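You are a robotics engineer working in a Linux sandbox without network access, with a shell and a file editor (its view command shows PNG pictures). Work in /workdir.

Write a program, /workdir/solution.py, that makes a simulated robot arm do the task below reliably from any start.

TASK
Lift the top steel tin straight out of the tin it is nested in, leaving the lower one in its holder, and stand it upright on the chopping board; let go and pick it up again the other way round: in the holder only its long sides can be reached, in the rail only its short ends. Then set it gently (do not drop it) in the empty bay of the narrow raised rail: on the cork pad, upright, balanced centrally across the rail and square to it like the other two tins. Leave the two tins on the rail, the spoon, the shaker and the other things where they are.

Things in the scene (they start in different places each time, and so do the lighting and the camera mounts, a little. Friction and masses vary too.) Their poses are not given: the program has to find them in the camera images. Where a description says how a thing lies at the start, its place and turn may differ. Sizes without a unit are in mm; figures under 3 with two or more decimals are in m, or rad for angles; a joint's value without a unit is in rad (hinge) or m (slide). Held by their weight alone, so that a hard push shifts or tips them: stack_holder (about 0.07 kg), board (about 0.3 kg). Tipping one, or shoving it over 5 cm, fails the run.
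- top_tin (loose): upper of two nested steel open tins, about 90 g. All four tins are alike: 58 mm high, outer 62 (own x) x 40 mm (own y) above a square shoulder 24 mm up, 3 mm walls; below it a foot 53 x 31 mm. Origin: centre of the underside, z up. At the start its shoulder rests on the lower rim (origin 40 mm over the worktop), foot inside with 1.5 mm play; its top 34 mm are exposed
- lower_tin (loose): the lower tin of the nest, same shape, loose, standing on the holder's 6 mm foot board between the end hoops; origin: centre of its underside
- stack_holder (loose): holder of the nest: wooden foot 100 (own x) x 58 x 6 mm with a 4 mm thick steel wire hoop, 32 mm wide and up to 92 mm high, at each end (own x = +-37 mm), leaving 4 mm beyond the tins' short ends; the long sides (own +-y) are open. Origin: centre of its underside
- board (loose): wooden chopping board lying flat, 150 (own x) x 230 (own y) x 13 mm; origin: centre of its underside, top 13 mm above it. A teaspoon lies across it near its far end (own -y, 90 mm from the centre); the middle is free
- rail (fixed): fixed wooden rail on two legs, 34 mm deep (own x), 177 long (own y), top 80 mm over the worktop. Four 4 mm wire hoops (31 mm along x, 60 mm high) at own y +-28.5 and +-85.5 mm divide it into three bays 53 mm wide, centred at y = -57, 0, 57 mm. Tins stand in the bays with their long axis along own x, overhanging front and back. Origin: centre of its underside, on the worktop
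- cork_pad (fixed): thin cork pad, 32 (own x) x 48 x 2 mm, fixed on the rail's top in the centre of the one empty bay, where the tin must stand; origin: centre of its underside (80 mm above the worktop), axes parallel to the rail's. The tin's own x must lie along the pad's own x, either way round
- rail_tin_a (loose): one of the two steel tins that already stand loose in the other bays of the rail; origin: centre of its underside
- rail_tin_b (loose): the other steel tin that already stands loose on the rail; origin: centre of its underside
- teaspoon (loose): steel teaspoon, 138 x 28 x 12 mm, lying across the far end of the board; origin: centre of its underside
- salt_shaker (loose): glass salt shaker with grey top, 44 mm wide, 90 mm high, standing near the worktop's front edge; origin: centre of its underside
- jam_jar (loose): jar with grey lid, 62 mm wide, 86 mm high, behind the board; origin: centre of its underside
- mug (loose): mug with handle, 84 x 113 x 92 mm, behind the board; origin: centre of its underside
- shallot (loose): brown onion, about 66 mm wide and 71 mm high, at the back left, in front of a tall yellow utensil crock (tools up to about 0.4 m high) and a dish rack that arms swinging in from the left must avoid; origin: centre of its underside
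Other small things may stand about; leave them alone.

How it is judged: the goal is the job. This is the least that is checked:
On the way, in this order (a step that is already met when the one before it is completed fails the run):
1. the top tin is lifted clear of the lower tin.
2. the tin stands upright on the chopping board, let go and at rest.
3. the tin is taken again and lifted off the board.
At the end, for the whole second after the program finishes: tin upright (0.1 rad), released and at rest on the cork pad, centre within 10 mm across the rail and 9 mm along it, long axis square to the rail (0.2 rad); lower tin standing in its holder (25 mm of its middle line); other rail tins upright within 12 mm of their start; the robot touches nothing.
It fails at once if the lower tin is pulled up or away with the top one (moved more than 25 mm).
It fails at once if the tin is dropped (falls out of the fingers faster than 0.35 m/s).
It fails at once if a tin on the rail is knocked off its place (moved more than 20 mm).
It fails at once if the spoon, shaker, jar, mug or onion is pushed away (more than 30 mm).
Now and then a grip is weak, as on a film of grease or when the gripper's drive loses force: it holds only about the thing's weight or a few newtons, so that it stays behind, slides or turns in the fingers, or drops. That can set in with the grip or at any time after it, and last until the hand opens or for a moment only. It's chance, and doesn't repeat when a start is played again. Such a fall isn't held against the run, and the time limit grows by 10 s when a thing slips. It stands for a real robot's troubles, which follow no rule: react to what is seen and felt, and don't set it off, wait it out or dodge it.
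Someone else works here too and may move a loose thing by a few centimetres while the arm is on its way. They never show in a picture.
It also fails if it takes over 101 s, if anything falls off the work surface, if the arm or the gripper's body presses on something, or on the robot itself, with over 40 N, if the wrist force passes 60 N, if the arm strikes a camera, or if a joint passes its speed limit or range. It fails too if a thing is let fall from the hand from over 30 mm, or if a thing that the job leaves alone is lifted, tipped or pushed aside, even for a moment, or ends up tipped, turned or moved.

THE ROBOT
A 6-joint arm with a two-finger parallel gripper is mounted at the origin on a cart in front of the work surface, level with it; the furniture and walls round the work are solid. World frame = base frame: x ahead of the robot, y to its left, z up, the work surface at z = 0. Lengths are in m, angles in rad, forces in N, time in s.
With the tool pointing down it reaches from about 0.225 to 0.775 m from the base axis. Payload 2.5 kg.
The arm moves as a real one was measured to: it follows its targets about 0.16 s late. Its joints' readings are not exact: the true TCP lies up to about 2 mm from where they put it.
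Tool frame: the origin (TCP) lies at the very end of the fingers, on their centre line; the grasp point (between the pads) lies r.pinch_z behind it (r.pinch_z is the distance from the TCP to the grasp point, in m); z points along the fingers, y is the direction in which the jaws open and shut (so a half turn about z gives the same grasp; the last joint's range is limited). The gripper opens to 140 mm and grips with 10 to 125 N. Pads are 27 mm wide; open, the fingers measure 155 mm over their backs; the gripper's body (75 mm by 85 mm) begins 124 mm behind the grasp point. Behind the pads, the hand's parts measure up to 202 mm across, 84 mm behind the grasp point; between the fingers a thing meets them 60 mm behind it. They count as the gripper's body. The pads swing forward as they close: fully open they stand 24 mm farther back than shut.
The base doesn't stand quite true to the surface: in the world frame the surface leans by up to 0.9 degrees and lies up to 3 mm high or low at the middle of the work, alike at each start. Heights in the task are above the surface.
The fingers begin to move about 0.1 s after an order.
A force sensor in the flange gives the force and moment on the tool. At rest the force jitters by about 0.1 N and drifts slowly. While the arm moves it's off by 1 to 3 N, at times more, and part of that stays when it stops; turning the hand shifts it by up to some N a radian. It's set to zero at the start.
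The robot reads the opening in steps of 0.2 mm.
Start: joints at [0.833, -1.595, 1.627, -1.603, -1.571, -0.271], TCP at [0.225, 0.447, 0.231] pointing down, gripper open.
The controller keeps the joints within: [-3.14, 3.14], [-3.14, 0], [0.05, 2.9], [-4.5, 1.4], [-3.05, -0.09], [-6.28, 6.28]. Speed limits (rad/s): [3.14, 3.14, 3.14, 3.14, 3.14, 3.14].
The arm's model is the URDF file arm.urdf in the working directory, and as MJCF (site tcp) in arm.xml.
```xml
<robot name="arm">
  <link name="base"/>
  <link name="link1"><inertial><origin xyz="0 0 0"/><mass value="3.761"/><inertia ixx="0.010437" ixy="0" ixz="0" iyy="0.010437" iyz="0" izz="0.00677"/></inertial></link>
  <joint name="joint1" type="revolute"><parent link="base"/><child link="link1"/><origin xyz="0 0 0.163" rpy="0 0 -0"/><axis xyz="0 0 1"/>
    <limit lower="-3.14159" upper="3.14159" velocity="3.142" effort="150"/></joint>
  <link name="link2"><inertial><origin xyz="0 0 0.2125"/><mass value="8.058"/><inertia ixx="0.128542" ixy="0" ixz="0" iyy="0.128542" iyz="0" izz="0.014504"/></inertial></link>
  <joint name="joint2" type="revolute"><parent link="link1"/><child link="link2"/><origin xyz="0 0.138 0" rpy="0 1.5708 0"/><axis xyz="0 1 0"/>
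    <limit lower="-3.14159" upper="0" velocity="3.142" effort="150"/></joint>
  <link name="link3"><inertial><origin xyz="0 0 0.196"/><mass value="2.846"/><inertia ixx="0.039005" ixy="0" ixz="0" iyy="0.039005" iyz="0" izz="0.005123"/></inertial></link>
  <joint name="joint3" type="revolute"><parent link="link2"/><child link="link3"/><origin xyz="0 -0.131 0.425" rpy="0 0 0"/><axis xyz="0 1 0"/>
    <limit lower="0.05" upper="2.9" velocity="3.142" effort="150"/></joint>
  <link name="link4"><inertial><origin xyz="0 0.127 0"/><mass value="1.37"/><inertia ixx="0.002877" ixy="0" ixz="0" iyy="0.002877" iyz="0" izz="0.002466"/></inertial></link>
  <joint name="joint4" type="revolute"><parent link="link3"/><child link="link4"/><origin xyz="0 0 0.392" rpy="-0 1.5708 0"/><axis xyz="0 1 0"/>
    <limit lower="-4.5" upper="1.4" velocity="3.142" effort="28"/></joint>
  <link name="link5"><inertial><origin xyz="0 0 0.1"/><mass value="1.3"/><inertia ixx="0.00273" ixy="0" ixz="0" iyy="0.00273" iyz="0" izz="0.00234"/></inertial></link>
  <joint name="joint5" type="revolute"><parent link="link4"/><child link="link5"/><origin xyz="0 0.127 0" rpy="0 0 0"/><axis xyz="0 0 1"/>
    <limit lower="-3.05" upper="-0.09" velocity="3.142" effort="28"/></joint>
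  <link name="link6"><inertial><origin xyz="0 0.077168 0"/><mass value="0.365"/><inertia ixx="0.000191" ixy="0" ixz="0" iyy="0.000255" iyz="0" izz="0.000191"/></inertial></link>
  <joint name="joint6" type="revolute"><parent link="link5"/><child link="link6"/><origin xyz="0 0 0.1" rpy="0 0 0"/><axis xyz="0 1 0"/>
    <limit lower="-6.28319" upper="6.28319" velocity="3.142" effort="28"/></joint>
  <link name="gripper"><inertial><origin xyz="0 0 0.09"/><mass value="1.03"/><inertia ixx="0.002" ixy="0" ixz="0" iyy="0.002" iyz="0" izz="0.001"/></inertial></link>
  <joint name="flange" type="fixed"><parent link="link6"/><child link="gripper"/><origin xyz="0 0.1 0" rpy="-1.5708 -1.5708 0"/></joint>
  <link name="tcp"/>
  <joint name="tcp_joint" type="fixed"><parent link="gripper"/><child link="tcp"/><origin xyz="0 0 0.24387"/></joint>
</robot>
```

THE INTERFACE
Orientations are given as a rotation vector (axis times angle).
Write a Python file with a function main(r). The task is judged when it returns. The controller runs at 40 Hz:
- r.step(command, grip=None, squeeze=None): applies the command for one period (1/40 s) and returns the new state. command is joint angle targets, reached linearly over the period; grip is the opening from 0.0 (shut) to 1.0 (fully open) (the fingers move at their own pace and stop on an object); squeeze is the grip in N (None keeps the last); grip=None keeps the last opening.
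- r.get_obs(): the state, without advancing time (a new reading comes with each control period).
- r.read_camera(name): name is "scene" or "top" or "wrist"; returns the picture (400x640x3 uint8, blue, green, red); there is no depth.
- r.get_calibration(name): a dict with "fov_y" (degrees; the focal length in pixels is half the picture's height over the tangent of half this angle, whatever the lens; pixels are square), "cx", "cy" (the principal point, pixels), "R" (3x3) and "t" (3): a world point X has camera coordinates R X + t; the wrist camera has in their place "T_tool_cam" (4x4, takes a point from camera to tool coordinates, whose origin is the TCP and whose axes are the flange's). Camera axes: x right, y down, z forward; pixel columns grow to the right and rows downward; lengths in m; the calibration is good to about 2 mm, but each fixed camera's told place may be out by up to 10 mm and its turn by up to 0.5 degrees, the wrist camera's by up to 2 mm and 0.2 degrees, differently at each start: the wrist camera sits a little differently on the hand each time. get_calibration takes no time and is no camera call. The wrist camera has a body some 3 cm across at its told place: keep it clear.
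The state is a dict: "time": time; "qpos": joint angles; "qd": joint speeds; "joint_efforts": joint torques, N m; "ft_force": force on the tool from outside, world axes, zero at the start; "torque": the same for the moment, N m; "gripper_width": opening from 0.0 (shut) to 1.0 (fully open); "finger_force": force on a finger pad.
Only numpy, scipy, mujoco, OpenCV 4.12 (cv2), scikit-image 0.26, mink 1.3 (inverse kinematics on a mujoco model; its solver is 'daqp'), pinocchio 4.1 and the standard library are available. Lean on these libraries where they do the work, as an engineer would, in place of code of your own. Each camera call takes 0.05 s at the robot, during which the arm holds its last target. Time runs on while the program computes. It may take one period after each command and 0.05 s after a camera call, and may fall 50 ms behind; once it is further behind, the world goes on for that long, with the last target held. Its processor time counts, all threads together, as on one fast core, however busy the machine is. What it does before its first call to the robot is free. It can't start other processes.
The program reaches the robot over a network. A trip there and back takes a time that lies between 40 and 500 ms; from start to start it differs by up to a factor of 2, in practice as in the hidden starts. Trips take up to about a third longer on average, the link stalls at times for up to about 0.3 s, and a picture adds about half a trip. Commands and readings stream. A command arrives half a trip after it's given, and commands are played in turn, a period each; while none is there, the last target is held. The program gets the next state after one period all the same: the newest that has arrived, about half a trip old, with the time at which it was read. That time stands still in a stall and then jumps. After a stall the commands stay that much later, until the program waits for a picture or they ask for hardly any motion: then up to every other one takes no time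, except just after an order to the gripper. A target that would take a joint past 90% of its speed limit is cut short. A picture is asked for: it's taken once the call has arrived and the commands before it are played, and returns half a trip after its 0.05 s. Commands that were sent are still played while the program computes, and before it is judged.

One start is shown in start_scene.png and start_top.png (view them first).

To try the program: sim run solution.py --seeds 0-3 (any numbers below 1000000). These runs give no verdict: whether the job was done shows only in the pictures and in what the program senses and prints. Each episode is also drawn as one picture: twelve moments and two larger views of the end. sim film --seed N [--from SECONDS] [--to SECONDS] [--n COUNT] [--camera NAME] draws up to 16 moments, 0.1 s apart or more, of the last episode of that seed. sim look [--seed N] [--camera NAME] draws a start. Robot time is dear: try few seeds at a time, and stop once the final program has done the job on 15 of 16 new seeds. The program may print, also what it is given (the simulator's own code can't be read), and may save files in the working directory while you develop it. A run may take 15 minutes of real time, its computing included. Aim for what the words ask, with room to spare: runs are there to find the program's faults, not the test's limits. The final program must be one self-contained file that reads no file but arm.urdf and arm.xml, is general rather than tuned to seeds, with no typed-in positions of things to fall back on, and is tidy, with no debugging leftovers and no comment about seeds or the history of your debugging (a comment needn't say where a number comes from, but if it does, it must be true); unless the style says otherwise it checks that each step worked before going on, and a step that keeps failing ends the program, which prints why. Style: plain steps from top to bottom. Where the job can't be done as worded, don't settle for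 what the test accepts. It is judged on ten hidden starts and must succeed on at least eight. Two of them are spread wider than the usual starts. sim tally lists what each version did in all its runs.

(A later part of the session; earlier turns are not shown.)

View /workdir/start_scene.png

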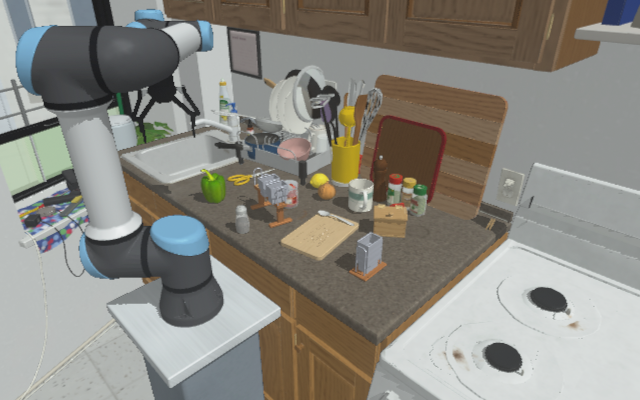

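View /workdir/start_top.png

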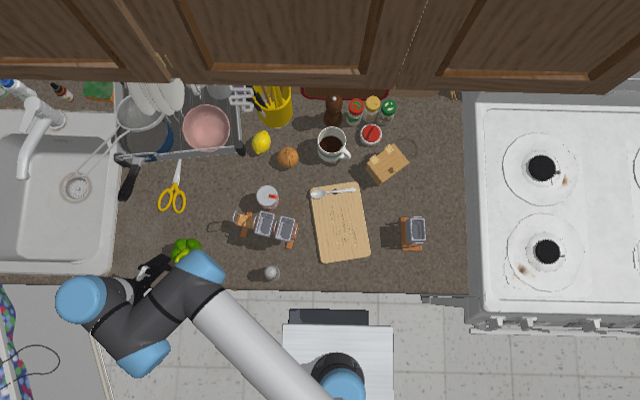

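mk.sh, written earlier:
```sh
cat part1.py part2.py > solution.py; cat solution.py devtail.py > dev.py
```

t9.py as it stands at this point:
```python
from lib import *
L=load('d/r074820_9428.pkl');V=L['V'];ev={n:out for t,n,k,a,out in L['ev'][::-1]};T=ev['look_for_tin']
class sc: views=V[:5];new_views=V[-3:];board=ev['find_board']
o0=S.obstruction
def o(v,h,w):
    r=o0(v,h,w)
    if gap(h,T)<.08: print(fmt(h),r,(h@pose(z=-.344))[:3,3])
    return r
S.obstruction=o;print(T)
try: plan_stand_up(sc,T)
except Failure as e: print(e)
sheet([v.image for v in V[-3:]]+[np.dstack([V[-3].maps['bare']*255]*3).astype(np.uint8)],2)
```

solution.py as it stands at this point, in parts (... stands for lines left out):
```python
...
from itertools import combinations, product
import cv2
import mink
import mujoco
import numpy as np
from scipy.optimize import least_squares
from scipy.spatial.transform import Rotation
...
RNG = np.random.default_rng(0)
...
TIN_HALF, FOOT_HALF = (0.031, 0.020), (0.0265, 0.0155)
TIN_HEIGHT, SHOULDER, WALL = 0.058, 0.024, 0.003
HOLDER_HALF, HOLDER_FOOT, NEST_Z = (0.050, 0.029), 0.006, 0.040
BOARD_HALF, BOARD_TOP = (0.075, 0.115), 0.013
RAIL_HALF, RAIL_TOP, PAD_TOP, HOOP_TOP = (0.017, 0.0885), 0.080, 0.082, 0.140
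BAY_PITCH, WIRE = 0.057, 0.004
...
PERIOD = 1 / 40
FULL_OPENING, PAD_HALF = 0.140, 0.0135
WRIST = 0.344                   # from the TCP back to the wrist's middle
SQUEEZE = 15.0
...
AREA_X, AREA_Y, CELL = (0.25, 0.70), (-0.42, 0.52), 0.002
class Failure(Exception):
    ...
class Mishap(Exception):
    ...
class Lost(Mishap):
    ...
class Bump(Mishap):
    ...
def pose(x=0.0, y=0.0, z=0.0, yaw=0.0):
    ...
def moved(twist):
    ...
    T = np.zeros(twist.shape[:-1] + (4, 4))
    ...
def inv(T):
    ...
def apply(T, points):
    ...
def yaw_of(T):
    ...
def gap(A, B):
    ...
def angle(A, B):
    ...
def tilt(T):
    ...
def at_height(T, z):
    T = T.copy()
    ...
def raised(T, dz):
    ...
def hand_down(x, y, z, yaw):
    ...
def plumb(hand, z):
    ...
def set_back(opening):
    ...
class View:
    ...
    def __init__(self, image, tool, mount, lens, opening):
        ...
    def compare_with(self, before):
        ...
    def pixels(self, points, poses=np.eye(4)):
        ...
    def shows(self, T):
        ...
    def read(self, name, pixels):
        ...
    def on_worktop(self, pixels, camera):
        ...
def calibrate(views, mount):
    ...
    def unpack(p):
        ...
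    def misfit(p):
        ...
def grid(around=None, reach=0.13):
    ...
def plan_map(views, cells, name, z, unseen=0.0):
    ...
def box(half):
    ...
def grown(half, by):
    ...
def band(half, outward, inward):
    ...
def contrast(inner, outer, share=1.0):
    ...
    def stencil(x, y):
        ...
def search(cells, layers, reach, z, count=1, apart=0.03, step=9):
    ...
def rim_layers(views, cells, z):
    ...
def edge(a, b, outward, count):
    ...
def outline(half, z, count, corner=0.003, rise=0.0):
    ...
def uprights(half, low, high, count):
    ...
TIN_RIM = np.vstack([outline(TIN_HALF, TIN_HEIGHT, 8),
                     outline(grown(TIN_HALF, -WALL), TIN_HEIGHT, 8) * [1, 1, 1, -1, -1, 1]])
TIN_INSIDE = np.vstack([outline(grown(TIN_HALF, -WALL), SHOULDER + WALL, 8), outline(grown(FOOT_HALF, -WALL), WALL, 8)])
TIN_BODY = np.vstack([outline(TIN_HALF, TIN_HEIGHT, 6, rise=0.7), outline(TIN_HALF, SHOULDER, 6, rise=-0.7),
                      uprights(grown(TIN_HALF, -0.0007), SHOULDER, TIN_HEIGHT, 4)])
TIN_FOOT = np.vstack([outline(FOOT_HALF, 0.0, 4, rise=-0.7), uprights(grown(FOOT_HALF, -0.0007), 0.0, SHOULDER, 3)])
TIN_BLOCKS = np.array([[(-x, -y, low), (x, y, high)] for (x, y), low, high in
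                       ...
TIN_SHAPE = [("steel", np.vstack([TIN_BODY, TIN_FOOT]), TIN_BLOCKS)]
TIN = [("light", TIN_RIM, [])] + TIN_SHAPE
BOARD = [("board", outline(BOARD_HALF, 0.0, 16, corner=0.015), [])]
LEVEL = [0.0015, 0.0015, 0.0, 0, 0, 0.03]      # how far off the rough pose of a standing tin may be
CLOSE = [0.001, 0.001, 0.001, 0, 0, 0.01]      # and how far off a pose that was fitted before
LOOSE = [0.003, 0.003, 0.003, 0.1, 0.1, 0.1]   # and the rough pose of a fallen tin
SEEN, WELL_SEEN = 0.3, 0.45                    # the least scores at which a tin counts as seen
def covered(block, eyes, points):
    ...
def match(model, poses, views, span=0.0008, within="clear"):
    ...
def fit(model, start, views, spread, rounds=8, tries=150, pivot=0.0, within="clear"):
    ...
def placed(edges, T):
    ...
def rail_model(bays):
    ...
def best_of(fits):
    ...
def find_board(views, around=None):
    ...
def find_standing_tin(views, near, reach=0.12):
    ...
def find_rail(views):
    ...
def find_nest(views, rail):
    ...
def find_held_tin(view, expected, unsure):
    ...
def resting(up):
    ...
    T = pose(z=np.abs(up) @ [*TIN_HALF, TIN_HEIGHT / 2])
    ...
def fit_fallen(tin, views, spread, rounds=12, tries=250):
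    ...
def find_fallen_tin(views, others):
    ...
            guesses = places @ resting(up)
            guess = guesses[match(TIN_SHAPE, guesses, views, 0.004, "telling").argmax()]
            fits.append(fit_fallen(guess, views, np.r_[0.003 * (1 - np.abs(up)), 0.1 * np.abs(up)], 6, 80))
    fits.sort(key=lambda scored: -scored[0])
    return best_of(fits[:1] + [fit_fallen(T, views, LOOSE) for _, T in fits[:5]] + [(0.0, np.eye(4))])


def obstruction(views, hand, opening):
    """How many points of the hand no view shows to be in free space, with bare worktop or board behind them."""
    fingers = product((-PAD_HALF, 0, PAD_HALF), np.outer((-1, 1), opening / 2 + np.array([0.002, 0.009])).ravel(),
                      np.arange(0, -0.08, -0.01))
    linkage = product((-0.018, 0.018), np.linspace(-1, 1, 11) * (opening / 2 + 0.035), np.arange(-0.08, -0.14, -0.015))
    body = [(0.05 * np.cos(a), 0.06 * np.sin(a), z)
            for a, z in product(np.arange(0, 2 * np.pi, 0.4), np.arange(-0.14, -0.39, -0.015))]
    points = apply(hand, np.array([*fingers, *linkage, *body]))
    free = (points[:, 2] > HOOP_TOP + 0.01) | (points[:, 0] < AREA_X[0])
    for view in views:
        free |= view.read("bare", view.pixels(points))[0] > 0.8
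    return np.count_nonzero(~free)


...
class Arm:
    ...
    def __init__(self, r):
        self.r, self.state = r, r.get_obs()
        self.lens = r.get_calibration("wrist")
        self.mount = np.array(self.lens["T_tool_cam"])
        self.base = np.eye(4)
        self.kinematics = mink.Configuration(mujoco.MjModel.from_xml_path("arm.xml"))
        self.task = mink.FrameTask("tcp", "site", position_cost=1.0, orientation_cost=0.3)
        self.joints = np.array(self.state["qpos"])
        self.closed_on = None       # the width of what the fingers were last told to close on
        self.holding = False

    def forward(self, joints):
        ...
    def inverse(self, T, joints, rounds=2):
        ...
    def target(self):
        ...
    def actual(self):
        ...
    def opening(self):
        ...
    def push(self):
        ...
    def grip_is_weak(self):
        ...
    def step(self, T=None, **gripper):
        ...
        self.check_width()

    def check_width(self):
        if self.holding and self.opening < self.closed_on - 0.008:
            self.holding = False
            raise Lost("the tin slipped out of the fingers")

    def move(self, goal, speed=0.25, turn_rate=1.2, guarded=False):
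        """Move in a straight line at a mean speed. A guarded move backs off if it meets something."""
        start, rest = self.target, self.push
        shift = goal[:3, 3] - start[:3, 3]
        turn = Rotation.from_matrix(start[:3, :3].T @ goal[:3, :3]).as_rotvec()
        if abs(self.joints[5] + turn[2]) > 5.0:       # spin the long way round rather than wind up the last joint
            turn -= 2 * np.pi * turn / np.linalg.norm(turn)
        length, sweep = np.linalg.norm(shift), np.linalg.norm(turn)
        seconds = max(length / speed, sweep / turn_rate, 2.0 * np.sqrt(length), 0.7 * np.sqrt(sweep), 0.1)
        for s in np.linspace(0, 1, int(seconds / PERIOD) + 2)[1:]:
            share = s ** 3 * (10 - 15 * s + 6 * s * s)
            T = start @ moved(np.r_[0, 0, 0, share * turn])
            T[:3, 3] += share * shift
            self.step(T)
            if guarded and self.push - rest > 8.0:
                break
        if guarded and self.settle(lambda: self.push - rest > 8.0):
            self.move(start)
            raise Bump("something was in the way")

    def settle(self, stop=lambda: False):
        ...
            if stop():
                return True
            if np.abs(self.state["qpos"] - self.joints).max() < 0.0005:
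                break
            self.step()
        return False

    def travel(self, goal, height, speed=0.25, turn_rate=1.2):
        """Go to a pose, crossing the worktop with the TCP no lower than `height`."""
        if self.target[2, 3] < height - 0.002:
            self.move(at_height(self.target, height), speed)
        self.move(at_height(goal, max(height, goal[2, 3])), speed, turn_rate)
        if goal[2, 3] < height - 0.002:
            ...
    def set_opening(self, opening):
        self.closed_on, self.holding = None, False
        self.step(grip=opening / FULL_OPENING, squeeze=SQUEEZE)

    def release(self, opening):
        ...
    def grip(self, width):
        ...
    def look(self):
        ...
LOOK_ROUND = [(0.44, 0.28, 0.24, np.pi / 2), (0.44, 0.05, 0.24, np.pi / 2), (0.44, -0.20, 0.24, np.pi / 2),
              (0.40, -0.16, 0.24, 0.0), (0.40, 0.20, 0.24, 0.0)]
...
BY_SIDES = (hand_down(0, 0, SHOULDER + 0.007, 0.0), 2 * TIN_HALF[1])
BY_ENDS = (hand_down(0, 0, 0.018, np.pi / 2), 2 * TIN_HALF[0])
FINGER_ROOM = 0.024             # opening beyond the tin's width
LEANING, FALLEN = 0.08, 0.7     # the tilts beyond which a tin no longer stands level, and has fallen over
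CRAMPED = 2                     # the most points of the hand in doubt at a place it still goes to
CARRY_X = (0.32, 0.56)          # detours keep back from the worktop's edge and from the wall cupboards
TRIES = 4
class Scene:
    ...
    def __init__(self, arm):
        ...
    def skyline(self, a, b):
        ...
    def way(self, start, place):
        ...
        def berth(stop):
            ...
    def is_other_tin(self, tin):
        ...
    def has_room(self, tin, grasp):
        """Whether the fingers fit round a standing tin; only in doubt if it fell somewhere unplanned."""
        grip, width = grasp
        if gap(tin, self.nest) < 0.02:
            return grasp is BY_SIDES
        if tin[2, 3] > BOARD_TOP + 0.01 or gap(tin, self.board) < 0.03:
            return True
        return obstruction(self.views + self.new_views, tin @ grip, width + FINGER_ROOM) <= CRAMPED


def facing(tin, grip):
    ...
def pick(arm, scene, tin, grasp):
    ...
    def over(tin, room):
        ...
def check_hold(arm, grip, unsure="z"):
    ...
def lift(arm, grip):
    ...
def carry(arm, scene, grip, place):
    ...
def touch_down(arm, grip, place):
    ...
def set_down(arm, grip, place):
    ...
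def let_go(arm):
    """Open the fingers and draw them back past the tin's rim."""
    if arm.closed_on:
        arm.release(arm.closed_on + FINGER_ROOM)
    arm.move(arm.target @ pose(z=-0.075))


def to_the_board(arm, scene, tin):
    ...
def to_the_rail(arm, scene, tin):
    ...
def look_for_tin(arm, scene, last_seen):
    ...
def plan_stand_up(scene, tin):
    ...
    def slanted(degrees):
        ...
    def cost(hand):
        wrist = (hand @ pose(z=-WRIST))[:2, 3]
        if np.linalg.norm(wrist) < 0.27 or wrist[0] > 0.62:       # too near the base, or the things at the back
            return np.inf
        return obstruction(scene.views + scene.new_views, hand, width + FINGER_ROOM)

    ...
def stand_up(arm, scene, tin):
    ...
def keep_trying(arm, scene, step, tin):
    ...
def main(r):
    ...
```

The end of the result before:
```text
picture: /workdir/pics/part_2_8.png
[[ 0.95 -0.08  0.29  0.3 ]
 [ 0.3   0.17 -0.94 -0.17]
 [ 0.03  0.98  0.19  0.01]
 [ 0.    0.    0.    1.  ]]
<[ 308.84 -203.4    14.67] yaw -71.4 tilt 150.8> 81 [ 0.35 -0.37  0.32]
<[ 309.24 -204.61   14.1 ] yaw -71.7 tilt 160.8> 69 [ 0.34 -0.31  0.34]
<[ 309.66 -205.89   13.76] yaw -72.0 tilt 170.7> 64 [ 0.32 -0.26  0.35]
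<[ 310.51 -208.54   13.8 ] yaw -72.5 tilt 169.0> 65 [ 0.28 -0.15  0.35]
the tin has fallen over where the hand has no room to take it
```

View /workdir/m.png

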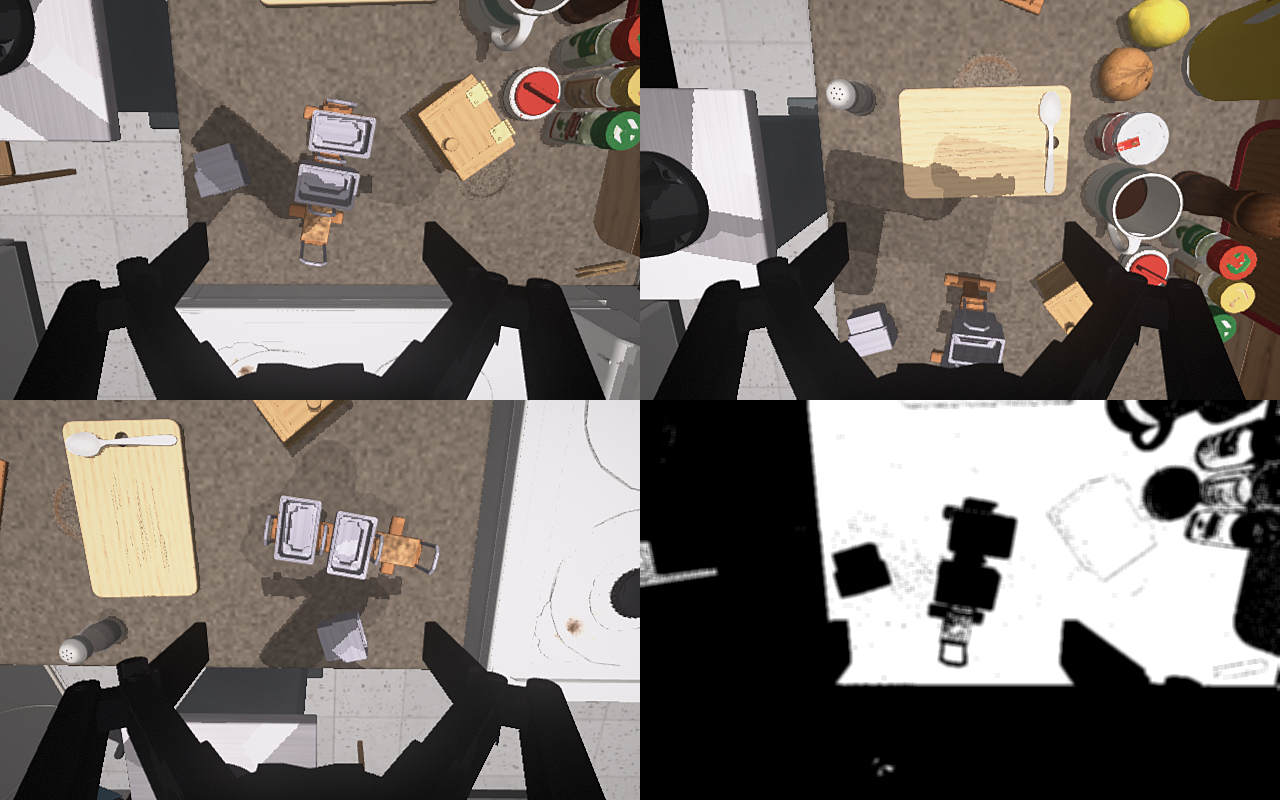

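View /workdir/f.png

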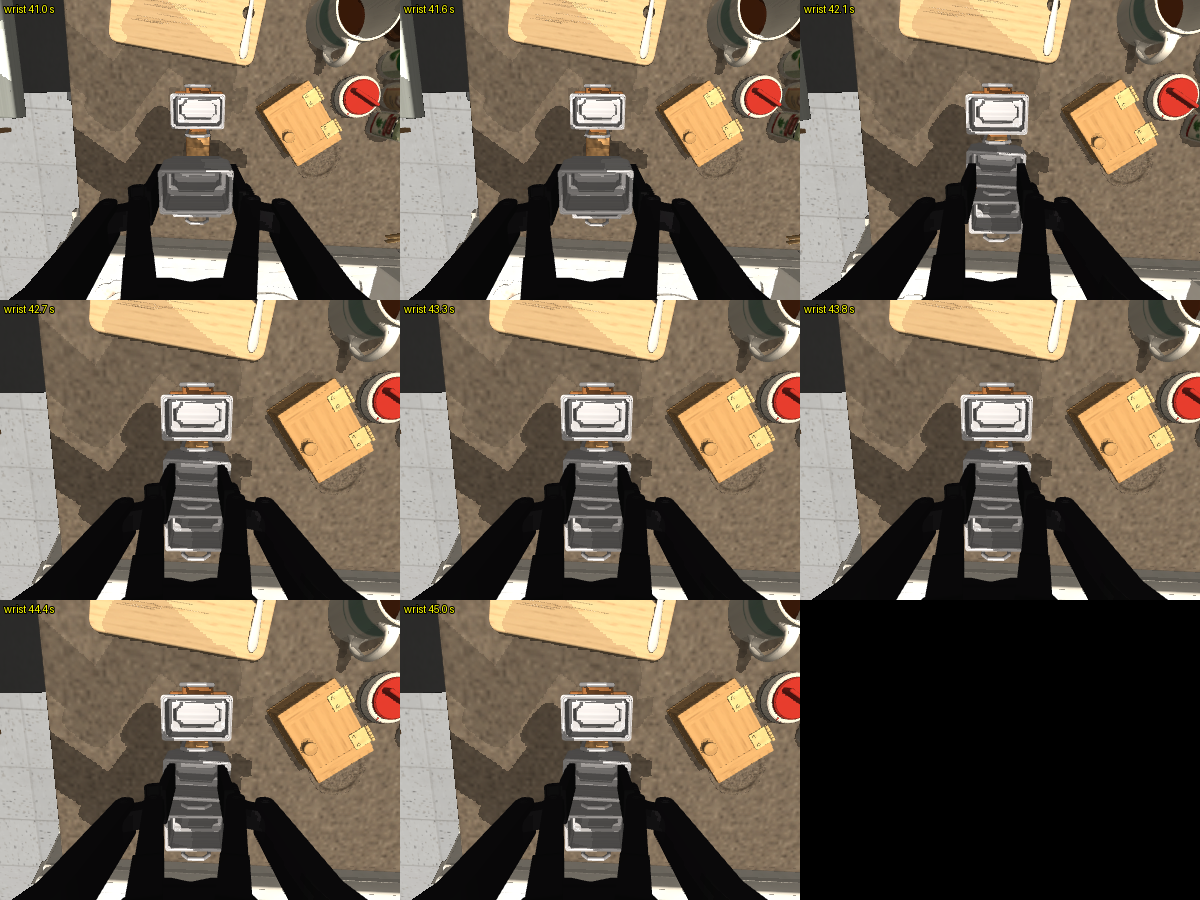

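```bash
cd /workdir; python - <<'E'
s=open('part2.py').read()
s=s.replace('''def obstruction(views, hand, opening):''','''def obstruction(views, board, hand, opening):''')
s=s.replace('''    free = (points[:, 2] > HOOP_TOP + 0.01) | (points[:, 0] < AREA_X[0])
    for view in views:
        free |= view.read("bare", view.pixels(points))[0] > 0.8
''','''    free = (points[:, 2] > HOOP_TOP + 0.01) | (points[:, 0] < AREA_X[0] + 0.015)
    points[points[:, 0] < AREA_X[0] + 0.07, 2] = 0.0      # at the front edge the floor is behind them: look beneath
    for view in views:
        pixels = view.pixels(points)
        behind = np.c_[view.on_worktop(pixels[0], view.camera), np.zeros(len(points))]
        on_board = (np.abs(apply(inv(board), behind)[:, :2]) < grown(BOARD_HALF, 0.015)).all(axis=1)
        free |= (view.read("bare", pixels)[0] > 0.8) & (on_board | (view.read("board", pixels)[0] < 0.5))
''')
s=s.replace('''        return obstruction(self.views + self.new_views, tin @ grip, width + FINGER_ROOM) <= CRAMPED
''','''        return self.obstruction(tin @ grip, width) <= CRAMPED

    def obstruction(self, hand, width):
        return obstruction(self.views + self.new_views, self.board, hand, width + FINGER_ROOM)
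''').replace("obstruction(scene.views + scene.new_views, hand, width + FINGER_ROOM)","scene.obstruction(hand, width)")
s=s.replace('''            self.holding = False
            raise Lost''','''            self.closed_on, self.holding = None, False
            raise Lost''')
s=s.replace('''    """Open the fingers and draw them back past the tin's rim."""''','''    """Draw the fingers back past the tin's rim, opening them first unless it has slipped: they may be inside it."""''')
s=s.replace("turn_rate=1.2","turn_rate=1.1")
open('part2.py','w').write(s)
E
sh mk.sh; sed -i 's/^class sc: views.*/sc=Scene.__new__(Scene);sc.views=V[:5];sc.new_views=V[-3:];sc.board=ev["find_board"]/; s/def o(v,h,w)/def o(v,b,h,w)/; s/o0(v,h,w)/o0(v,b,h,w)/; s/try: plan_stand_up(sc,T)/try: print(fmt(plan_stand_up(sc,T)[2]))/' t9.py; python t9.py; cat solution.py
```

```text
[[ 0.95 -0.08  0.29  0.3 ]
 [ 0.3   0.17 -0.94 -0.17]
 [ 0.03  0.98  0.19  0.01]
 [ 0.    0.    0.    1.  ]]
<[ 308.84 -203.4    14.67] yaw -71.4 tilt 150.8> 5 [ 0.35 -0.37  0.32]
<[ 309.24 -204.61   14.1 ] yaw -71.7 tilt 160.8> 1 [ 0.34 -0.31  0.34]
<[477.44  89.29  13.  ] yaw 30.0 tilt 0.0>
"""Move the top tin from its nest to the chopping board, take it by its ends, and stand it in the rail.

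Everything is measured with the wrist camera. Poses are 4x4 matrices in the worktop's frame
(z = 0 on the worktop), which the first look round fixes. Lengths are in metres.
"""
from itertools import combinations, product

import cv2
import mink
import mujoco
import numpy as np
from scipy.optimize import least_squares
from scipy.spatial.transform import Rotation

cv2.setNumThreads(1)
RNG = np.random.default_rng(0)

# Sizes of the things.
TIN_HALF, FOOT_HALF = (0.031, 0.020), (0.0265, 0.0155)
TIN_HEIGHT, SHOULDER, WALL = 0.058, 0.024, 0.003
HOLDER_HALF, HOLDER_FOOT, NEST_Z = (0.050, 0.029), 0.006, 0.040
BOARD_HALF, BOARD_TOP = (0.075, 0.115), 0.013
RAIL_HALF, RAIL_TOP, PAD_TOP, HOOP_TOP = (0.017, 0.0885), 0.080, 0.082, 0.140
BAY_PITCH, WIRE = 0.057, 0.004

# The robot.
PERIOD = 1 / 40
FULL_OPENING, PAD_HALF = 0.140, 0.0135
WRIST = 0.344                   # from the TCP back to the wrist's middle
SQUEEZE = 15.0

# The part of the worktop that is searched, and the cell size of the maps made of it.
AREA_X, AREA_Y, CELL = (0.25, 0.70), (-0.42, 0.52), 0.002


class Failure(Exception):
    """The job cannot go on; the text says why."""


class Mishap(Exception):
    """A step went wrong in a way that another try may mend."""


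class Lost(Mishap):
    """The tin is not where it should be, and has to be looked for."""


class Bump(Mishap):
    """The hand, or the tin in it, met something on its way down."""


# ---------------------------------------------------------------- geometry

def pose(x=0.0, y=0.0, z=0.0, yaw=0.0):
    return moved([x, y, z, 0.0, 0.0, yaw])


def moved(twist):
    """Pose(s) from a shift and a rotation vector."""
    twist = np.array(twist, float)
    T = np.zeros(twist.shape[:-1] + (4, 4))
    T[..., :3, :3] = Rotation.from_rotvec(twist[..., 3:]).as_matrix()
    T[..., :3, 3] = twist[..., :3]
    T[..., 3, 3] = 1.0
    return T


def inv(T):
    return np.linalg.inv(T)


def apply(T, points):
    return points @ np.swapaxes(T[..., :3, :3], -1, -2) + T[..., None, :3, 3]


def yaw_of(T):
    return np.arctan2(T[1, 0], T[0, 0])


def gap(A, B):
    """Distance between two poses, along the worktop."""
    return np.linalg.norm(A[:2, 3] - B[:2, 3])


def angle(A, B):
    return Rotation.from_matrix(A[:3, :3].T @ B[:3, :3]).magnitude()


def tilt(T):
    return np.arccos(np.clip(T[2, 2], -1.0, 1.0))


def at_height(T, z):
    T = T.copy()
    T[2, 3] = z
    return T


def raised(T, dz):
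    return at_height(T, T[2, 3] + dz)


def hand_down(x, y, z, yaw):
    return pose(x, y, z, yaw) @ moved([0, 0, 0, np.pi, 0, 0])


def plumb(hand, z):
    """The hand at height z, turned about the jaws' axis until it points down."""
    return hand_down(*hand[:2, 3], z, yaw_of(hand))


def set_back(opening):
    """How far behind the TCP the finger tips stand at an opening."""
    return 0.024 * (opening / FULL_OPENING) ** 2


# ---------------------------------------------------------------- pictures

class View:
    """A wrist picture, the camera's pose for it, and maps of what its pixels look like."""

    def __init__(self, image, tool, mount, lens, opening):
        self.image, self.tool, self.camera = image, tool, tool @ mount
        self.focal = float(image.shape[0] / 2 / np.tan(np.radians(lens["fov_y"]) / 2))
        self.centre = np.float32([lens["cx"], lens["cy"]])

        # Ratios of the colour channels stay the same in light and shade.
        blue, green, red = cv2.split(np.log(image.astype(np.float32) + 8))
        light, warmth, yellow = (blue + green + red) / 3, red - blue, green - (red + blue) / 2
        brownish = (warmth > 0.12) & (warmth < 0.34) & (np.abs(yellow) < 0.025)
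        if brownish.sum() < 2000:
            raise Failure("the worktop is not in the picture")
        warmth -= np.median(warmth[brownish])
        light -= np.median(light[brownish])

        # The hand is black and reaches in from the bottom of the picture; glare can hide that at the fingers.
        _, parts = cv2.connectedComponents((light < -0.9).astype(np.uint8))
        black = np.isin(parts, parts[-1][parts[-1] > 0])
        hand = black.astype(np.uint8)
        for side in (-1, 1):
            finger = [(x, side * (opening / 2 + y), z - set_back(opening)) for x in (-PAD_HALF, PAD_HALF)
                      for y, z in ((0, 0), (0.007, 0), (0, -0.065), (0.014, -0.065))]
            cv2.fillConvexPoly(hand, cv2.convexHull(np.int32(np.round(self.pixels(finger, tool)[0]))), 1)
        clear = 1 - cv2.dilate(hand, np.ones((5, 5), np.uint8))

        # Steel is grey where all else is brown, but the lens spreads a warm haze from the bright board.
        board = np.clip((yellow + 0.1 * warmth - 0.025) / 0.02, 0, 1) * (yellow > 0.015) * (yellow < 0.16)
        haze = 0.15 * cv2.blur(board * (image[..., 2] > 245), (101, 101))
        steel = np.clip((haze - 0.06 - warmth) / 0.12, 0, 1) * (1 - board) * (yellow < 0.06) * ~black
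        worktop = ((np.abs(warmth) < 0.07) & (np.abs(yellow) < 0.03)).astype(np.float32)
        thin = cv2.morphologyEx(light, cv2.MORPH_TOPHAT, np.ones((7, 7), np.uint8))
        self.maps = {
            "clear": clear.astype(np.float32),
            "telling": clear.astype(np.float32),
            "whole": np.ones_like(light),
            "light": light,
            "steel": steel,
            "ridge": np.tanh(thin / 0.15) * steel,
            "wood": np.clip((warmth - 0.2) / 0.25, 0, 1) * (yellow < 0.09),
            "board": board,
            "worktop": worktop,
            "bare": cv2.blur(np.maximum(worktop, board) * clear, (5, 5)),
        }

    def compare_with(self, before):
        """Mark the steel that an earlier view from here lacks, and discount what may stand in front of it."""
        new = self.maps["steel"] * (1 - cv2.dilate(before.maps["steel"], np.ones((3, 3), np.uint8)))
        self.maps["new"] = new
        self.maps["telling"] *= np.maximum(new, before.maps["bare"]) > 0.5

    def pixels(self, points, poses=np.eye(4)):
        """Where points show in the picture; they are given in the frame of one pose or of many."""
        x, y, z = np.moveaxis(apply(np.float32(inv(self.camera) @ poses), np.float32(points)), -1, 0)
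        scale = self.focal / np.maximum(z, 0.01)
        return np.dstack([x * scale + self.centre[0], y * scale + self.centre[1]]).astype(np.float32)

    def shows(self, T):
        """Whether the middle of a tin at this pose is within the picture."""
        u, v = self.pixels([[0.0, 0.0, TIN_HEIGHT / 2]], T)[0, 0]
        return 0 < u < self.image.shape[1] and 0 < v < self.image.shape[0]

    def read(self, name, pixels):
        return cv2.remap(self.maps[name], pixels, None, cv2.INTER_LINEAR)

    def on_worktop(self, pixels, camera):
        """Where the rays through some pixels meet z = 0, for a camera at the given pose."""
        rays = np.c_[(pixels - self.centre) / self.focal, np.ones(len(pixels))] @ camera[:3, :3].T
        return camera[:2, 3] - rays[:, :2] * camera[2, 3] / rays[:, 2:]


def calibrate(views, mount):
    """Match the worktop's grain between views; returns the base's pose over it and the camera's mount."""
    sift = cv2.SIFT_create(1200, contrastThreshold=0.01)
    features = []
    for view in views:
        mask = cv2.blur(view.maps["worktop"] * view.maps["clear"], (11, 11)) > 0.9
        keys, codes = sift.detectAndCompute(view.image, mask.astype(np.uint8))
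        features.append((view, cv2.KeyPoint_convert(keys), codes))
    pairs = []
    for (a, at_a, codes_a), (b, at_b, codes_b) in combinations(features, 2):
        found = cv2.BFMatcher(crossCheck=True).match(codes_a, codes_b)
        at_a, at_b = at_a[[m.queryIdx for m in found]], at_b[[m.trainIdx for m in found]]
        near = np.linalg.norm(a.on_worktop(at_a, a.camera) - b.on_worktop(at_b, b.camera), axis=1) < 0.012
        pairs.append((a, at_a[near], b, at_b[near]))
    if sum(len(pair[1]) for pair in pairs) < 100:
        raise Failure("too little of the worktop's grain was matched to calibrate the camera")

    def unpack(p):
        return moved([0, 0, p[0], p[1], p[2], 0]), mount @ moved(p[3:])

    def misfit(p):
        base, camera = unpack(p)
        apart = [a.on_worktop(at_a, base @ a.tool @ camera) - b.on_worktop(at_b, base @ b.tool @ camera)
                 for a, at_a, b, at_b in pairs]
        along_tool = (camera - mount)[2, 3]      # looks the same as the worktop's height: keep as told
        return np.r_[np.concatenate(apart).ravel(), along_tool, 0.05 * p] * 1000

    return unpack(least_squares(misfit, np.zeros(9), loss="soft_l1", f_scale=0.3, x_scale=0.01, max_nfev=30).x)


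# ---------------------------------------------------------------- rough search, on maps seen from above

def grid(around=None, reach=0.13):
    """The cells of the whole work area, or of a square round a pose."""
    limits = (AREA_X, AREA_Y) if around is None else [(c - reach, c + reach) for c in around[:2, 3]]
    return np.stack(np.meshgrid(*(np.arange(*limit, CELL) for limit in limits), indexing="ij"), axis=-1)


def plan_map(views, cells, name, z, unseen=0.0):
    """One of the views' maps, laid on the level plane at height z and averaged."""
    points = np.dstack([cells, np.full(cells.shape[:2], z)])
    total, weight = 0.01 * unseen, 0.01
    for view in views:
        pixels = view.pixels(points)
        clear = view.read("clear", pixels)
        total, weight = total + clear * view.read(name, pixels), weight + clear
    return total / weight


def box(half):
    return lambda x, y: 1.0 * ((np.abs(x) < half[0]) & (np.abs(y) < half[1]))


def grown(half, by):
    return half[0] + by, half[1] + by


def band(half, outward, inward):
    return lambda x, y: box(grown(half, outward))(x, y) - box(grown(half, -inward))(x, y)


def contrast(inner, outer, share=1.0):
    """A stencil that gives the mean over `inner` less a share of the mean over the rest of `outer`."""
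    def stencil(x, y):
        a = inner(x, y)
        b = outer(x, y) * (1 - a)
        return a / a.sum() - share * b / b.sum()
    return stencil


def search(cells, layers, reach, z, count=1, apart=0.03, step=9):
    """The poses that best match some (map, stencil) layers; the stencils repeat each half turn."""
    offsets = np.arange(-int(reach / CELL), int(reach / CELL) + 1) * CELL
    u, v = np.meshgrid(offsets, offsets, indexing="ij")
    yaws = np.radians(np.arange(-90, 90, step))
    scores = np.array([
        sum(cv2.filter2D(layer, -1, stencil(c * u + s * v, c * v - s * u).astype(np.float32),
                         borderType=cv2.BORDER_CONSTANT) for layer, stencil in layers)
        for c, s in zip(np.cos(yaws), np.sin(yaws))])
    best, found = scores.max(axis=0), []
    for _ in range(count):
        i, j = np.unravel_index(best.argmax(), best.shape)
        found.append(pose(*cells[i, j], z, yaws[scores[:, i, j].argmax()]))
        best[np.linalg.norm(cells - cells[i, j], axis=-1) < apart] = -np.inf
    return found


def rim_layers(views, cells, z):
    """What marks an upright tin with its underside at height z: a thin bright rim filled with steel."""
    rim, around = band(TIN_HALF, 0.0005, 0.0035), band(TIN_HALF, 0.004, 0.007)
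    return [(plan_map(views, cells, "ridge", z + TIN_HEIGHT), contrast(rim, around)),
            (plan_map(views, cells, "steel", z + TIN_HEIGHT, 0.5),
             contrast(box(TIN_HALF), box(grown(TIN_HALF, 0.005)), 0.4))]


# ---------------------------------------------------------------- fine fit, on the edges in the pictures

def edge(a, b, outward, count):
    """Points along an edge, each with the direction that leads out of the thing."""
    share = (np.arange(count)[:, None] + 0.5) / count
    points = np.array(a) + share * (np.array(b) - np.array(a))
    return np.hstack([points, np.tile(outward, (count, 1))])


def outline(half, z, count, corner=0.003, rise=0.0):
    """The four edges of a level rectangle, without its corners."""
    x, y = half
    return np.vstack([e for s in (-1, 1) for e in (
        edge([corner - x, s * y, z], [x - corner, s * y, z], [0, s, rise], count),
        edge([s * x, corner - y, z], [s * x, y - corner, z], [s, 0, rise], count))])


def uprights(half, low, high, count):
    return np.vstack([edge([sx * half[0], sy * half[1], low], [sx * half[0], sy * half[1], high],
                           [0.8 * sx, 0.8 * sy, 0], count) for sx, sy in product((-1, 1), repeat=2)])


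TIN_RIM = np.vstack([outline(TIN_HALF, TIN_HEIGHT, 8),
                     outline(grown(TIN_HALF, -WALL), TIN_HEIGHT, 8) * [1, 1, 1, -1, -1, 1]])
TIN_INSIDE = np.vstack([outline(grown(TIN_HALF, -WALL), SHOULDER + WALL, 8), outline(grown(FOOT_HALF, -WALL), WALL, 8)])
TIN_BODY = np.vstack([outline(TIN_HALF, TIN_HEIGHT, 6, rise=0.7), outline(TIN_HALF, SHOULDER, 6, rise=-0.7),
                      uprights(grown(TIN_HALF, -0.0007), SHOULDER, TIN_HEIGHT, 4)])
TIN_FOOT = np.vstack([outline(FOOT_HALF, 0.0, 4, rise=-0.7), uprights(grown(FOOT_HALF, -0.0007), 0.0, SHOULDER, 3)])

TIN_BLOCKS = np.array([[(-x, -y, low), (x, y, high)] for (x, y), low, high in
                       ((TIN_HALF, SHOULDER, TIN_HEIGHT), (FOOT_HALF, 0.0, SHOULDER))], np.float32)

# A model is a list of (map, edge points, blocks). The map's value steps down across each edge,
# except where the thing's own blocks lie behind or before it.
TIN_SHAPE = [("steel", np.vstack([TIN_BODY, TIN_FOOT]), TIN_BLOCKS)]
TIN = [("light", TIN_RIM, [])] + TIN_SHAPE
BOARD = [("board", outline(BOARD_HALF, 0.0, 16, corner=0.015), [])]

LEVEL = [0.0015, 0.0015, 0.0, 0, 0, 0.03]      # how far off the rough pose of a standing tin may be
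CLOSE = [0.001, 0.001, 0.001, 0, 0, 0.01]      # and how far off a pose that was fitted before
LOOSE = [0.003, 0.003, 0.003, 0.1, 0.1, 0.1]   # and the rough pose of a fallen tin
SEEN, WELL_SEEN = 0.3, 0.45                    # the least scores at which a tin counts as seen


def covered(block, eyes, points):
    """Whether the lines from each eye through each point pass through a block."""
    enter, leave = -np.inf, np.inf
    for axis in range(3):
        eye = np.float32(eyes[:, axis, None])
        a, b = ((side - eye) / (np.float32(points[:, axis]) - eye + 1e-9) for side in block[:, axis])
        enter, leave = np.maximum(enter, np.minimum(a, b)), np.minimum(leave, np.maximum(a, b))
    return enter < leave


def match(model, poses, views, span=0.0008, within="clear"):
    """How well the model's edges show at each pose: the mean over the edge points in sight, at best 1."""
    scores = []
    for name, edges, blocks in model:
        inside, outside = (edges[:, :3] + side * span * edges[:, 3:] for side in (-1, 1))
< truncated lines 352-667 >
# ---------------------------------------------------------------- the steps

# Where the hand looks from at the start: (x, y, z, yaw). Together the views cover the work area.
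LOOK_ROUND = [(0.44, 0.28, 0.24, np.pi / 2), (0.44, 0.05, 0.24, np.pi / 2), (0.44, -0.20, 0.24, np.pi / 2),
              (0.40, -0.16, 0.24, 0.0), (0.40, 0.20, 0.24, 0.0)]

# A grasp: the hand's pose in the tin's frame, and the width between the pads.
BY_SIDES = (hand_down(0, 0, SHOULDER + 0.007, 0.0), 2 * TIN_HALF[1])
BY_ENDS = (hand_down(0, 0, 0.018, np.pi / 2), 2 * TIN_HALF[0])
FINGER_ROOM = 0.024             # opening beyond the tin's width
LEANING, FALLEN = 0.08, 0.7     # the tilts beyond which a tin no longer stands level, and has fallen over
CRAMPED = 2                     # the most points of the hand in doubt at a place it still goes to
CARRY_X = (0.32, 0.56)          # detours keep back from the worktop's edge and from the wall cupboards
TRIES = 4


class Scene:
    """What the first look round shows."""

    def __init__(self, arm):
        self.views, self.new_views = [], []
        for place in LOOK_ROUND:
            arm.move(hand_down(*place), speed=0.3)
            self.views.append(arm.look())
        arm.base, arm.mount = calibrate(self.views, arm.mount)
        for view in self.views:
            view.tool = arm.base @ view.tool
            view.camera = view.tool @ arm.mount
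        self.board = find_board(self.views)
        self.rail, filled, empty = find_rail(self.views)
        self.rail_tins = [self.rail @ pose(y=bay * BAY_PITCH) for bay in filled]
        self.pad = self.rail @ pose(y=empty * BAY_PITCH, z=PAD_TOP - RAIL_TOP)
        self.nest = find_nest(self.views, self.rail)

    def skyline(self, a, b):
        """The height of the tallest thing on the way between two poses."""
        way = np.linspace(a[:3, 3], b[:3, 3], 30)
        near = np.abs(apply(inv(self.rail), way)[:, :2]) < grown(RAIL_HALF, 0.06)
        return HOOP_TOP if near.all(axis=1).any() else NEST_Z + TIN_HEIGHT

    def way(self, start, place):
        """The stops on the way to a place, going round the tins on the rail rather than over them."""
        def berth(stop):
            line = np.linspace(start[:2, 3], stop[:2, 3], 30)
            return min(np.linalg.norm(line - T[:2, 3], axis=1).min() for T in self.rail_tins)

        beside = [place @ pose(x=x) for x in (-0.085, 0.085)]
        beside = [T for T in beside if CARRY_X[0] < T[0, 3] < CARRY_X[1]]
        return [place] if berth(place) > 0.045 or not beside else [max(beside, key=berth), place]

    def is_other_tin(self, tin):
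        """Whether a pose is that of one of the three tins that must stay."""
        others = self.rail_tins + [at_height(self.nest, HOLDER_FOOT)]
        return any(np.linalg.norm(tin[:3, 3] - T[:3, 3]) < 0.02 for T in others)

    def has_room(self, tin, grasp):
        """Whether the fingers fit round a standing tin; only in doubt if it fell somewhere unplanned."""
        grip, width = grasp
        if gap(tin, self.nest) < 0.02:
            return grasp is BY_SIDES
        if tin[2, 3] > BOARD_TOP + 0.01 or gap(tin, self.board) < 0.03:
            return True
        return self.obstruction(tin @ grip, width) <= CRAMPED

    def obstruction(self, hand, width):
        return obstruction(self.views + self.new_views, self.board, hand, width + FINGER_ROOM)


def facing(tin, grip):
    """Of the tin's two alike poses, the one that keeps the camera to the left of the hand or beyond it."""
    return min((tin, tin @ pose(yaw=np.pi)), key=lambda T: angle(T @ grip, hand_down(0, 0, 0, np.pi / 4)))


def pick(arm, scene, tin, grasp):
    """Take hold of a standing tin; returns the hand's pose in the tin's frame."""
    grip, width = grasp
    arm.set_opening(width + FINGER_ROOM)

    def over(tin, room):
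        return facing(tin, grip) @ at_height(grip, TIN_HEIGHT + room)

    # The tin may be moved meanwhile: go down only once a second, closer look agrees with the first.
    arm.travel(over(tin, 0.045), scene.skyline(arm.target, tin) + 0.015)
    for looks in range(2 * TRIES):
        if tilt(tin) < LEANING and gap(tin, scene.pad) > 0.03:
            score, seen = find_standing_tin([arm.look()], tin)
        else:
            score, seen = fit(TIN, tin, [arm.look()], CLOSE)
        if score < SEEN or scene.is_other_tin(seen):
            raise Lost("the tin is not where it was")
        agreed = gap(seen, tin) < 0.003 and angle(facing(tin, grip), facing(seen, grip)) < 0.06
        tin = seen
        arm.move(over(tin, 0.012))
        if agreed and looks > 0:
            break
    else:
        raise Failure("the tin does not keep still")
    if abs(tin[2, 3] - NEST_Z) < 0.004:
        scene.nest = tin
    arm.move(facing(tin, grip) @ grip, speed=0.05, guarded=True)
    arm.grip(width)
    return grip


def check_hold(arm, grip, unsure="z"):
    """See how the tin sits in the fingers; returns the view and the hand's pose in the tin's frame."""
    view = arm.look()
    arm.check_width()
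    score, tin = find_held_tin(view, view.tool @ inv(grip), unsure)
    if score < SEEN:
        raise Failure("the fingers hold something, but the tin cannot be made out in them")
    return view, inv(tin) @ view.tool


def lift(arm, grip):
    """Raise the tin a little along its own axis and see that it comes along; if not, put it back."""
    stood = arm.target @ inv(grip)
    arm.move(stood @ pose(z=0.015) @ grip, speed=0.03)
    _, held = check_hold(arm, grip, unsure="xy")
    if np.linalg.norm(held[:3, 3] - grip[:3, 3]) > 0.006 or angle(held, grip) > 0.1 or arm.grip_is_weak:
        touch_down(arm, held, stood)
        raise Mishap("the tin is not held firmly")
    return held


def carry(arm, scene, grip, place):
    """Take the tin straight up and over a place, high enough to clear everything even if it slides."""
    height = scene.skyline(arm.target, place) + TIN_HEIGHT - 0.005
    arm.move(at_height(arm.target, max(height, arm.target[2, 3])), speed=0.1)
    for stop in scene.way(arm.target, place):
        arm.move(at_height(stop @ grip, height), speed=0.13, turn_rate=0.8)


def touch_down(arm, grip, place):
    """Lower the tin its last millimetres, ever more slowly, until it is felt to touch; returns whether it was."""
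    z = (arm.target @ inv(grip))[2, 3] - place[2, 3]
    arm.move(raised(place, z) @ grip, speed=0.02)
    rest = arm.push
    while z > -0.004:
        z -= PERIOD * np.clip(1.5 * z, 0.0025, 0.03)
        arm.step(raised(place, z) @ grip)
        if arm.push - rest > 2.5:
            break
    if not arm.settle(lambda: arm.push - rest > 2.5):
        return False
    arm.move(at_height(arm.target, arm.actual[2, 3]))
    arm.settle()
    return True


def set_down(arm, grip, place):
    """Stand the tin on the place below it, let go, and draw the hand back."""
    for _ in range(TRIES):
        arm.move(at_height(place @ grip, arm.target[2, 3]), speed=0.1)
        try:
            arm.move(raised(place, 0.008) @ grip, speed=0.05, guarded=True)
            break
        except Bump:
            _, grip = check_hold(arm, grip)
    else:
        raise Failure("something keeps getting in the way of the tin")
    _, grip = check_hold(arm, grip)
    if not touch_down(arm, grip, place):
        view, grip = check_hold(arm, grip)
        if (view.tool @ inv(grip))[2, 3] > place[2, 3] + 0.003:
            raise Failure("there is nothing under the tin to stand it on")
    let_go(arm)


def let_go(arm):
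    """Draw the fingers back past the tin's rim, opening them first unless it has slipped: they may be inside it."""
    if arm.closed_on:
        arm.release(arm.closed_on + FINGER_ROOM)
    arm.move(arm.target @ pose(z=-0.075))


def to_the_board(arm, scene, tin):
    """Take the tin by its long sides and stand it on the board, already square to the rail."""
    if gap(tin, scene.board) < 0.002 and tilt(tin) < LEANING:       # it was stood up there after a fall
        return tin
    grasp = next((grasp for grasp in (BY_SIDES, BY_ENDS) if scene.has_room(tin, grasp)), None)
    if grasp is None:
        raise Failure("there is no room for the fingers where the tin has fallen")
    grip = lift(arm, pick(arm, scene, tin, grasp))
    place = facing(pose(*scene.board[:3, 3], yaw_of(scene.pad)), grip)
    carry(arm, scene, grip, place)
    view, grip = check_hold(arm, grip)
    scene.board = find_board([view], scene.board)
    place[:3, 3] = scene.board[:3, 3]
    set_down(arm, grip, place)
    score, tin = find_standing_tin([arm.look()], place)
    if score < SEEN:
        raise Lost("the tin does not stand on the board")
    return tin


def to_the_rail(arm, scene, tin):
    """Take the tin by its short ends and stand it on the cork pad."""
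    if not scene.has_room(tin, BY_ENDS):
        tin = to_the_board(arm, scene, tin)
    grip = lift(arm, pick(arm, scene, tin, BY_ENDS))
    place = facing(scene.pad, grip)
    carry(arm, scene, grip, place)
    _, grip = check_hold(arm, grip)
    set_down(arm, grip, place)
    score, tin = fit(TIN, place, [arm.look()], [0.003, 0.003, 0, 0, 0, 0.05])
    if score < SEEN or gap(tin, place) > 0.005 or angle(tin, place) > 0.1:
        raise Lost("the tin does not stand square in the middle of the pad")
    return tin


# ---------------------------------------------------------------- when the tin has slipped

def look_for_tin(arm, scene, last_seen):
    """Repeat the nearest views of the first look round, and find the tin where they have changed."""
    where = arm.target
    arm.move(plumb(where, LOOK_ROUND[0][2]))
    arm.set_opening(FULL_OPENING)
    todo = sorted(scene.views, key=lambda view: gap(view.camera, where))[:3]
    views = scene.new_views = []
    while todo:
        before = min(todo, key=lambda view: gap(view.tool, arm.target) + 0.25 * angle(view.tool, arm.target))
        todo.remove(before)
        arm.move(before.tool, speed=0.3)
        views.append(arm.look())
        views[-1].compare_with(before)

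    for place in (scene.pad, scene.nest, pose(*last_seen[:3, 3])):
        score, tin = find_standing_tin(views, place, 0.055 if place is scene.pad else 0.1)
        if score > WELL_SEEN and not scene.is_other_tin(tin):
            return tin
    score, tin = find_fallen_tin(views, [scene.nest] + scene.rail_tins)
    if score < SEEN or tilt(tin) < FALLEN:      # it may also sit askew in the nest or the bay
        askew = [place @ moved([0, 0, 0.008, *turn, 0]) for place in (scene.pad, scene.nest, raised(scene.nest, 0.014))
                 for turn in 0.25 * np.array([(0, 0), (1, 0), (-1, 0), (0, 1), (0, -1)])]
        score, tin = best_of(fit(TIN, T, views, LOOSE, rounds=10, pivot=TIN_HEIGHT / 2) for T in [tin] + askew)
    if score < SEEN or scene.is_other_tin(tin):
        raise Failure("the tin is lost")
    return pose(*tin[:3, 3], yaw_of(tin)) if tilt(tin) < LEANING else tin


def plan_stand_up(scene, tin):
    """A grasp of a lying tin and a pose on the board that both leave the hand room: (grip, width, place).

    The pose is upright if the hand can slant in over the tin's open end; if not, the tin is
    laid down again so that it can.
    """
    across = np.abs(tin[2, :2]).argmin()          # the jaws close along the tin's level axis
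    width = 2 * TIN_HALF[across]
    up, opening = np.eye(3)[1 - across] * np.sign(tin[2, 1 - across]), np.eye(3)[2]

    def slanted(degrees):
        """The hand's pose in the tin's frame, at an angle to the tin's own axis."""
        sin, cos = np.sin(np.radians(degrees)), np.cos(np.radians(degrees))
        along, camera_side = -sin * up - cos * opening, sin * opening - cos * up
        grip = pose(*((SHOULDER + TIN_HEIGHT) / 2 * opening + 0.008 * along))
        grip[:3, :3] = np.c_[camera_side, np.cross(along, camera_side), along]
        return grip

    def cost(hand):
        wrist = (hand @ pose(z=-WRIST))[:2, 3]
        if np.linalg.norm(wrist) < 0.27 or wrist[0] > 0.62:       # too near the base, or the things at the back
            return np.inf
        return scene.obstruction(hand, width)

    for slant, new_up in [(50, opening), (60, opening), (70, opening), (90, up), (110, up), (125, up)]:
        grip = slanted(slant)
        if cost(tin @ grip) > CRAMPED:
            continue
        places = [pose(*scene.board[:3, 3], yaw) @ resting(new_up) for yaw in np.radians(np.arange(0, 360, 10))]
        costs = np.array([max(cost(place @ grip), cost(place @ slanted(min(slant, 50)))) for place in places])
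        costs = np.max([costs, np.roll(costs, 1), np.roll(costs, -1)], axis=0)
        turns = np.array([angle(plumb(place @ grip, 0), plumb(tin @ grip, 0)) for place in places])
        best = np.argmin(costs + 0.1 * turns)
        if costs[best] <= CRAMPED:
            return grip, width, places[best]
    raise Failure("the tin has fallen over where the hand has no room to take it")


def stand_up(arm, scene, tin):
    """Take a lying tin at a slant, swing the hand over to the other slant, and stand the tin on the board."""
    if tilt(tin) > np.pi - FALLEN:
        raise Failure("the tin has landed upside down")
    grip, width, place = plan_stand_up(scene, tin)
    back, height = pose(z=-0.06), 0.2
    arm.set_opening(width + FINGER_ROOM)
    arm.move(plumb(tin @ grip @ back, height))
    arm.move(tin @ grip @ back)
    score, tin = fit_fallen(tin, scene.new_views + [arm.look()], np.divide(LOOSE, 3))
    if score < SEEN:
        raise Lost("the tin is not where it lay")
    arm.move(tin @ grip, speed=0.05, guarded=True)
    arm.grip(width)
    arm.move(arm.target @ back, speed=0.1)
    arm.move(plumb(arm.target, height), speed=0.15)
    arm.move(plumb(place @ grip, height), speed=0.15)
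    arm.move(raised(place, 0.03) @ grip, speed=0.15)
    if tilt(place) > FALLEN:
        touch_down(arm, grip, place)
        let_go(arm)
        scene.new_views = [arm.look()]
    else:
        _, grip = check_hold(arm, grip, unsure="xyz")
        set_down(arm, grip, place)
    arm.move(plumb(arm.target, 0.15))
    return place


def keep_trying(arm, scene, step, tin):
    """Do a step with the tin; after a mishap, let go, find the tin again if need be, and repeat the step."""
    for _ in range(TRIES):
        try:
            while tilt(tin) > FALLEN:
                tin = stand_up(arm, scene, tin)
            return step(arm, scene, tin)
        except Mishap as why:
            print(f"Trying again: {why}.")
            let_go(arm)
            if isinstance(why, Lost) or tilt(tin) > FALLEN:
                tin = look_for_tin(arm, scene, tin)
    raise Failure(f"the tin could not be brought {step.__name__.replace('_', ' ')} in {TRIES} tries")


def main(r):
    arm = Arm(r)
    try:
        scene = Scene(arm)
        tin = keep_trying(arm, scene, to_the_board, scene.nest)
        keep_trying(arm, scene, to_the_rail, tin)
        print("Done: the tin stands on the cork pad.")
    except Failure as why:
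        print(f"Stopped: {why}.")
```

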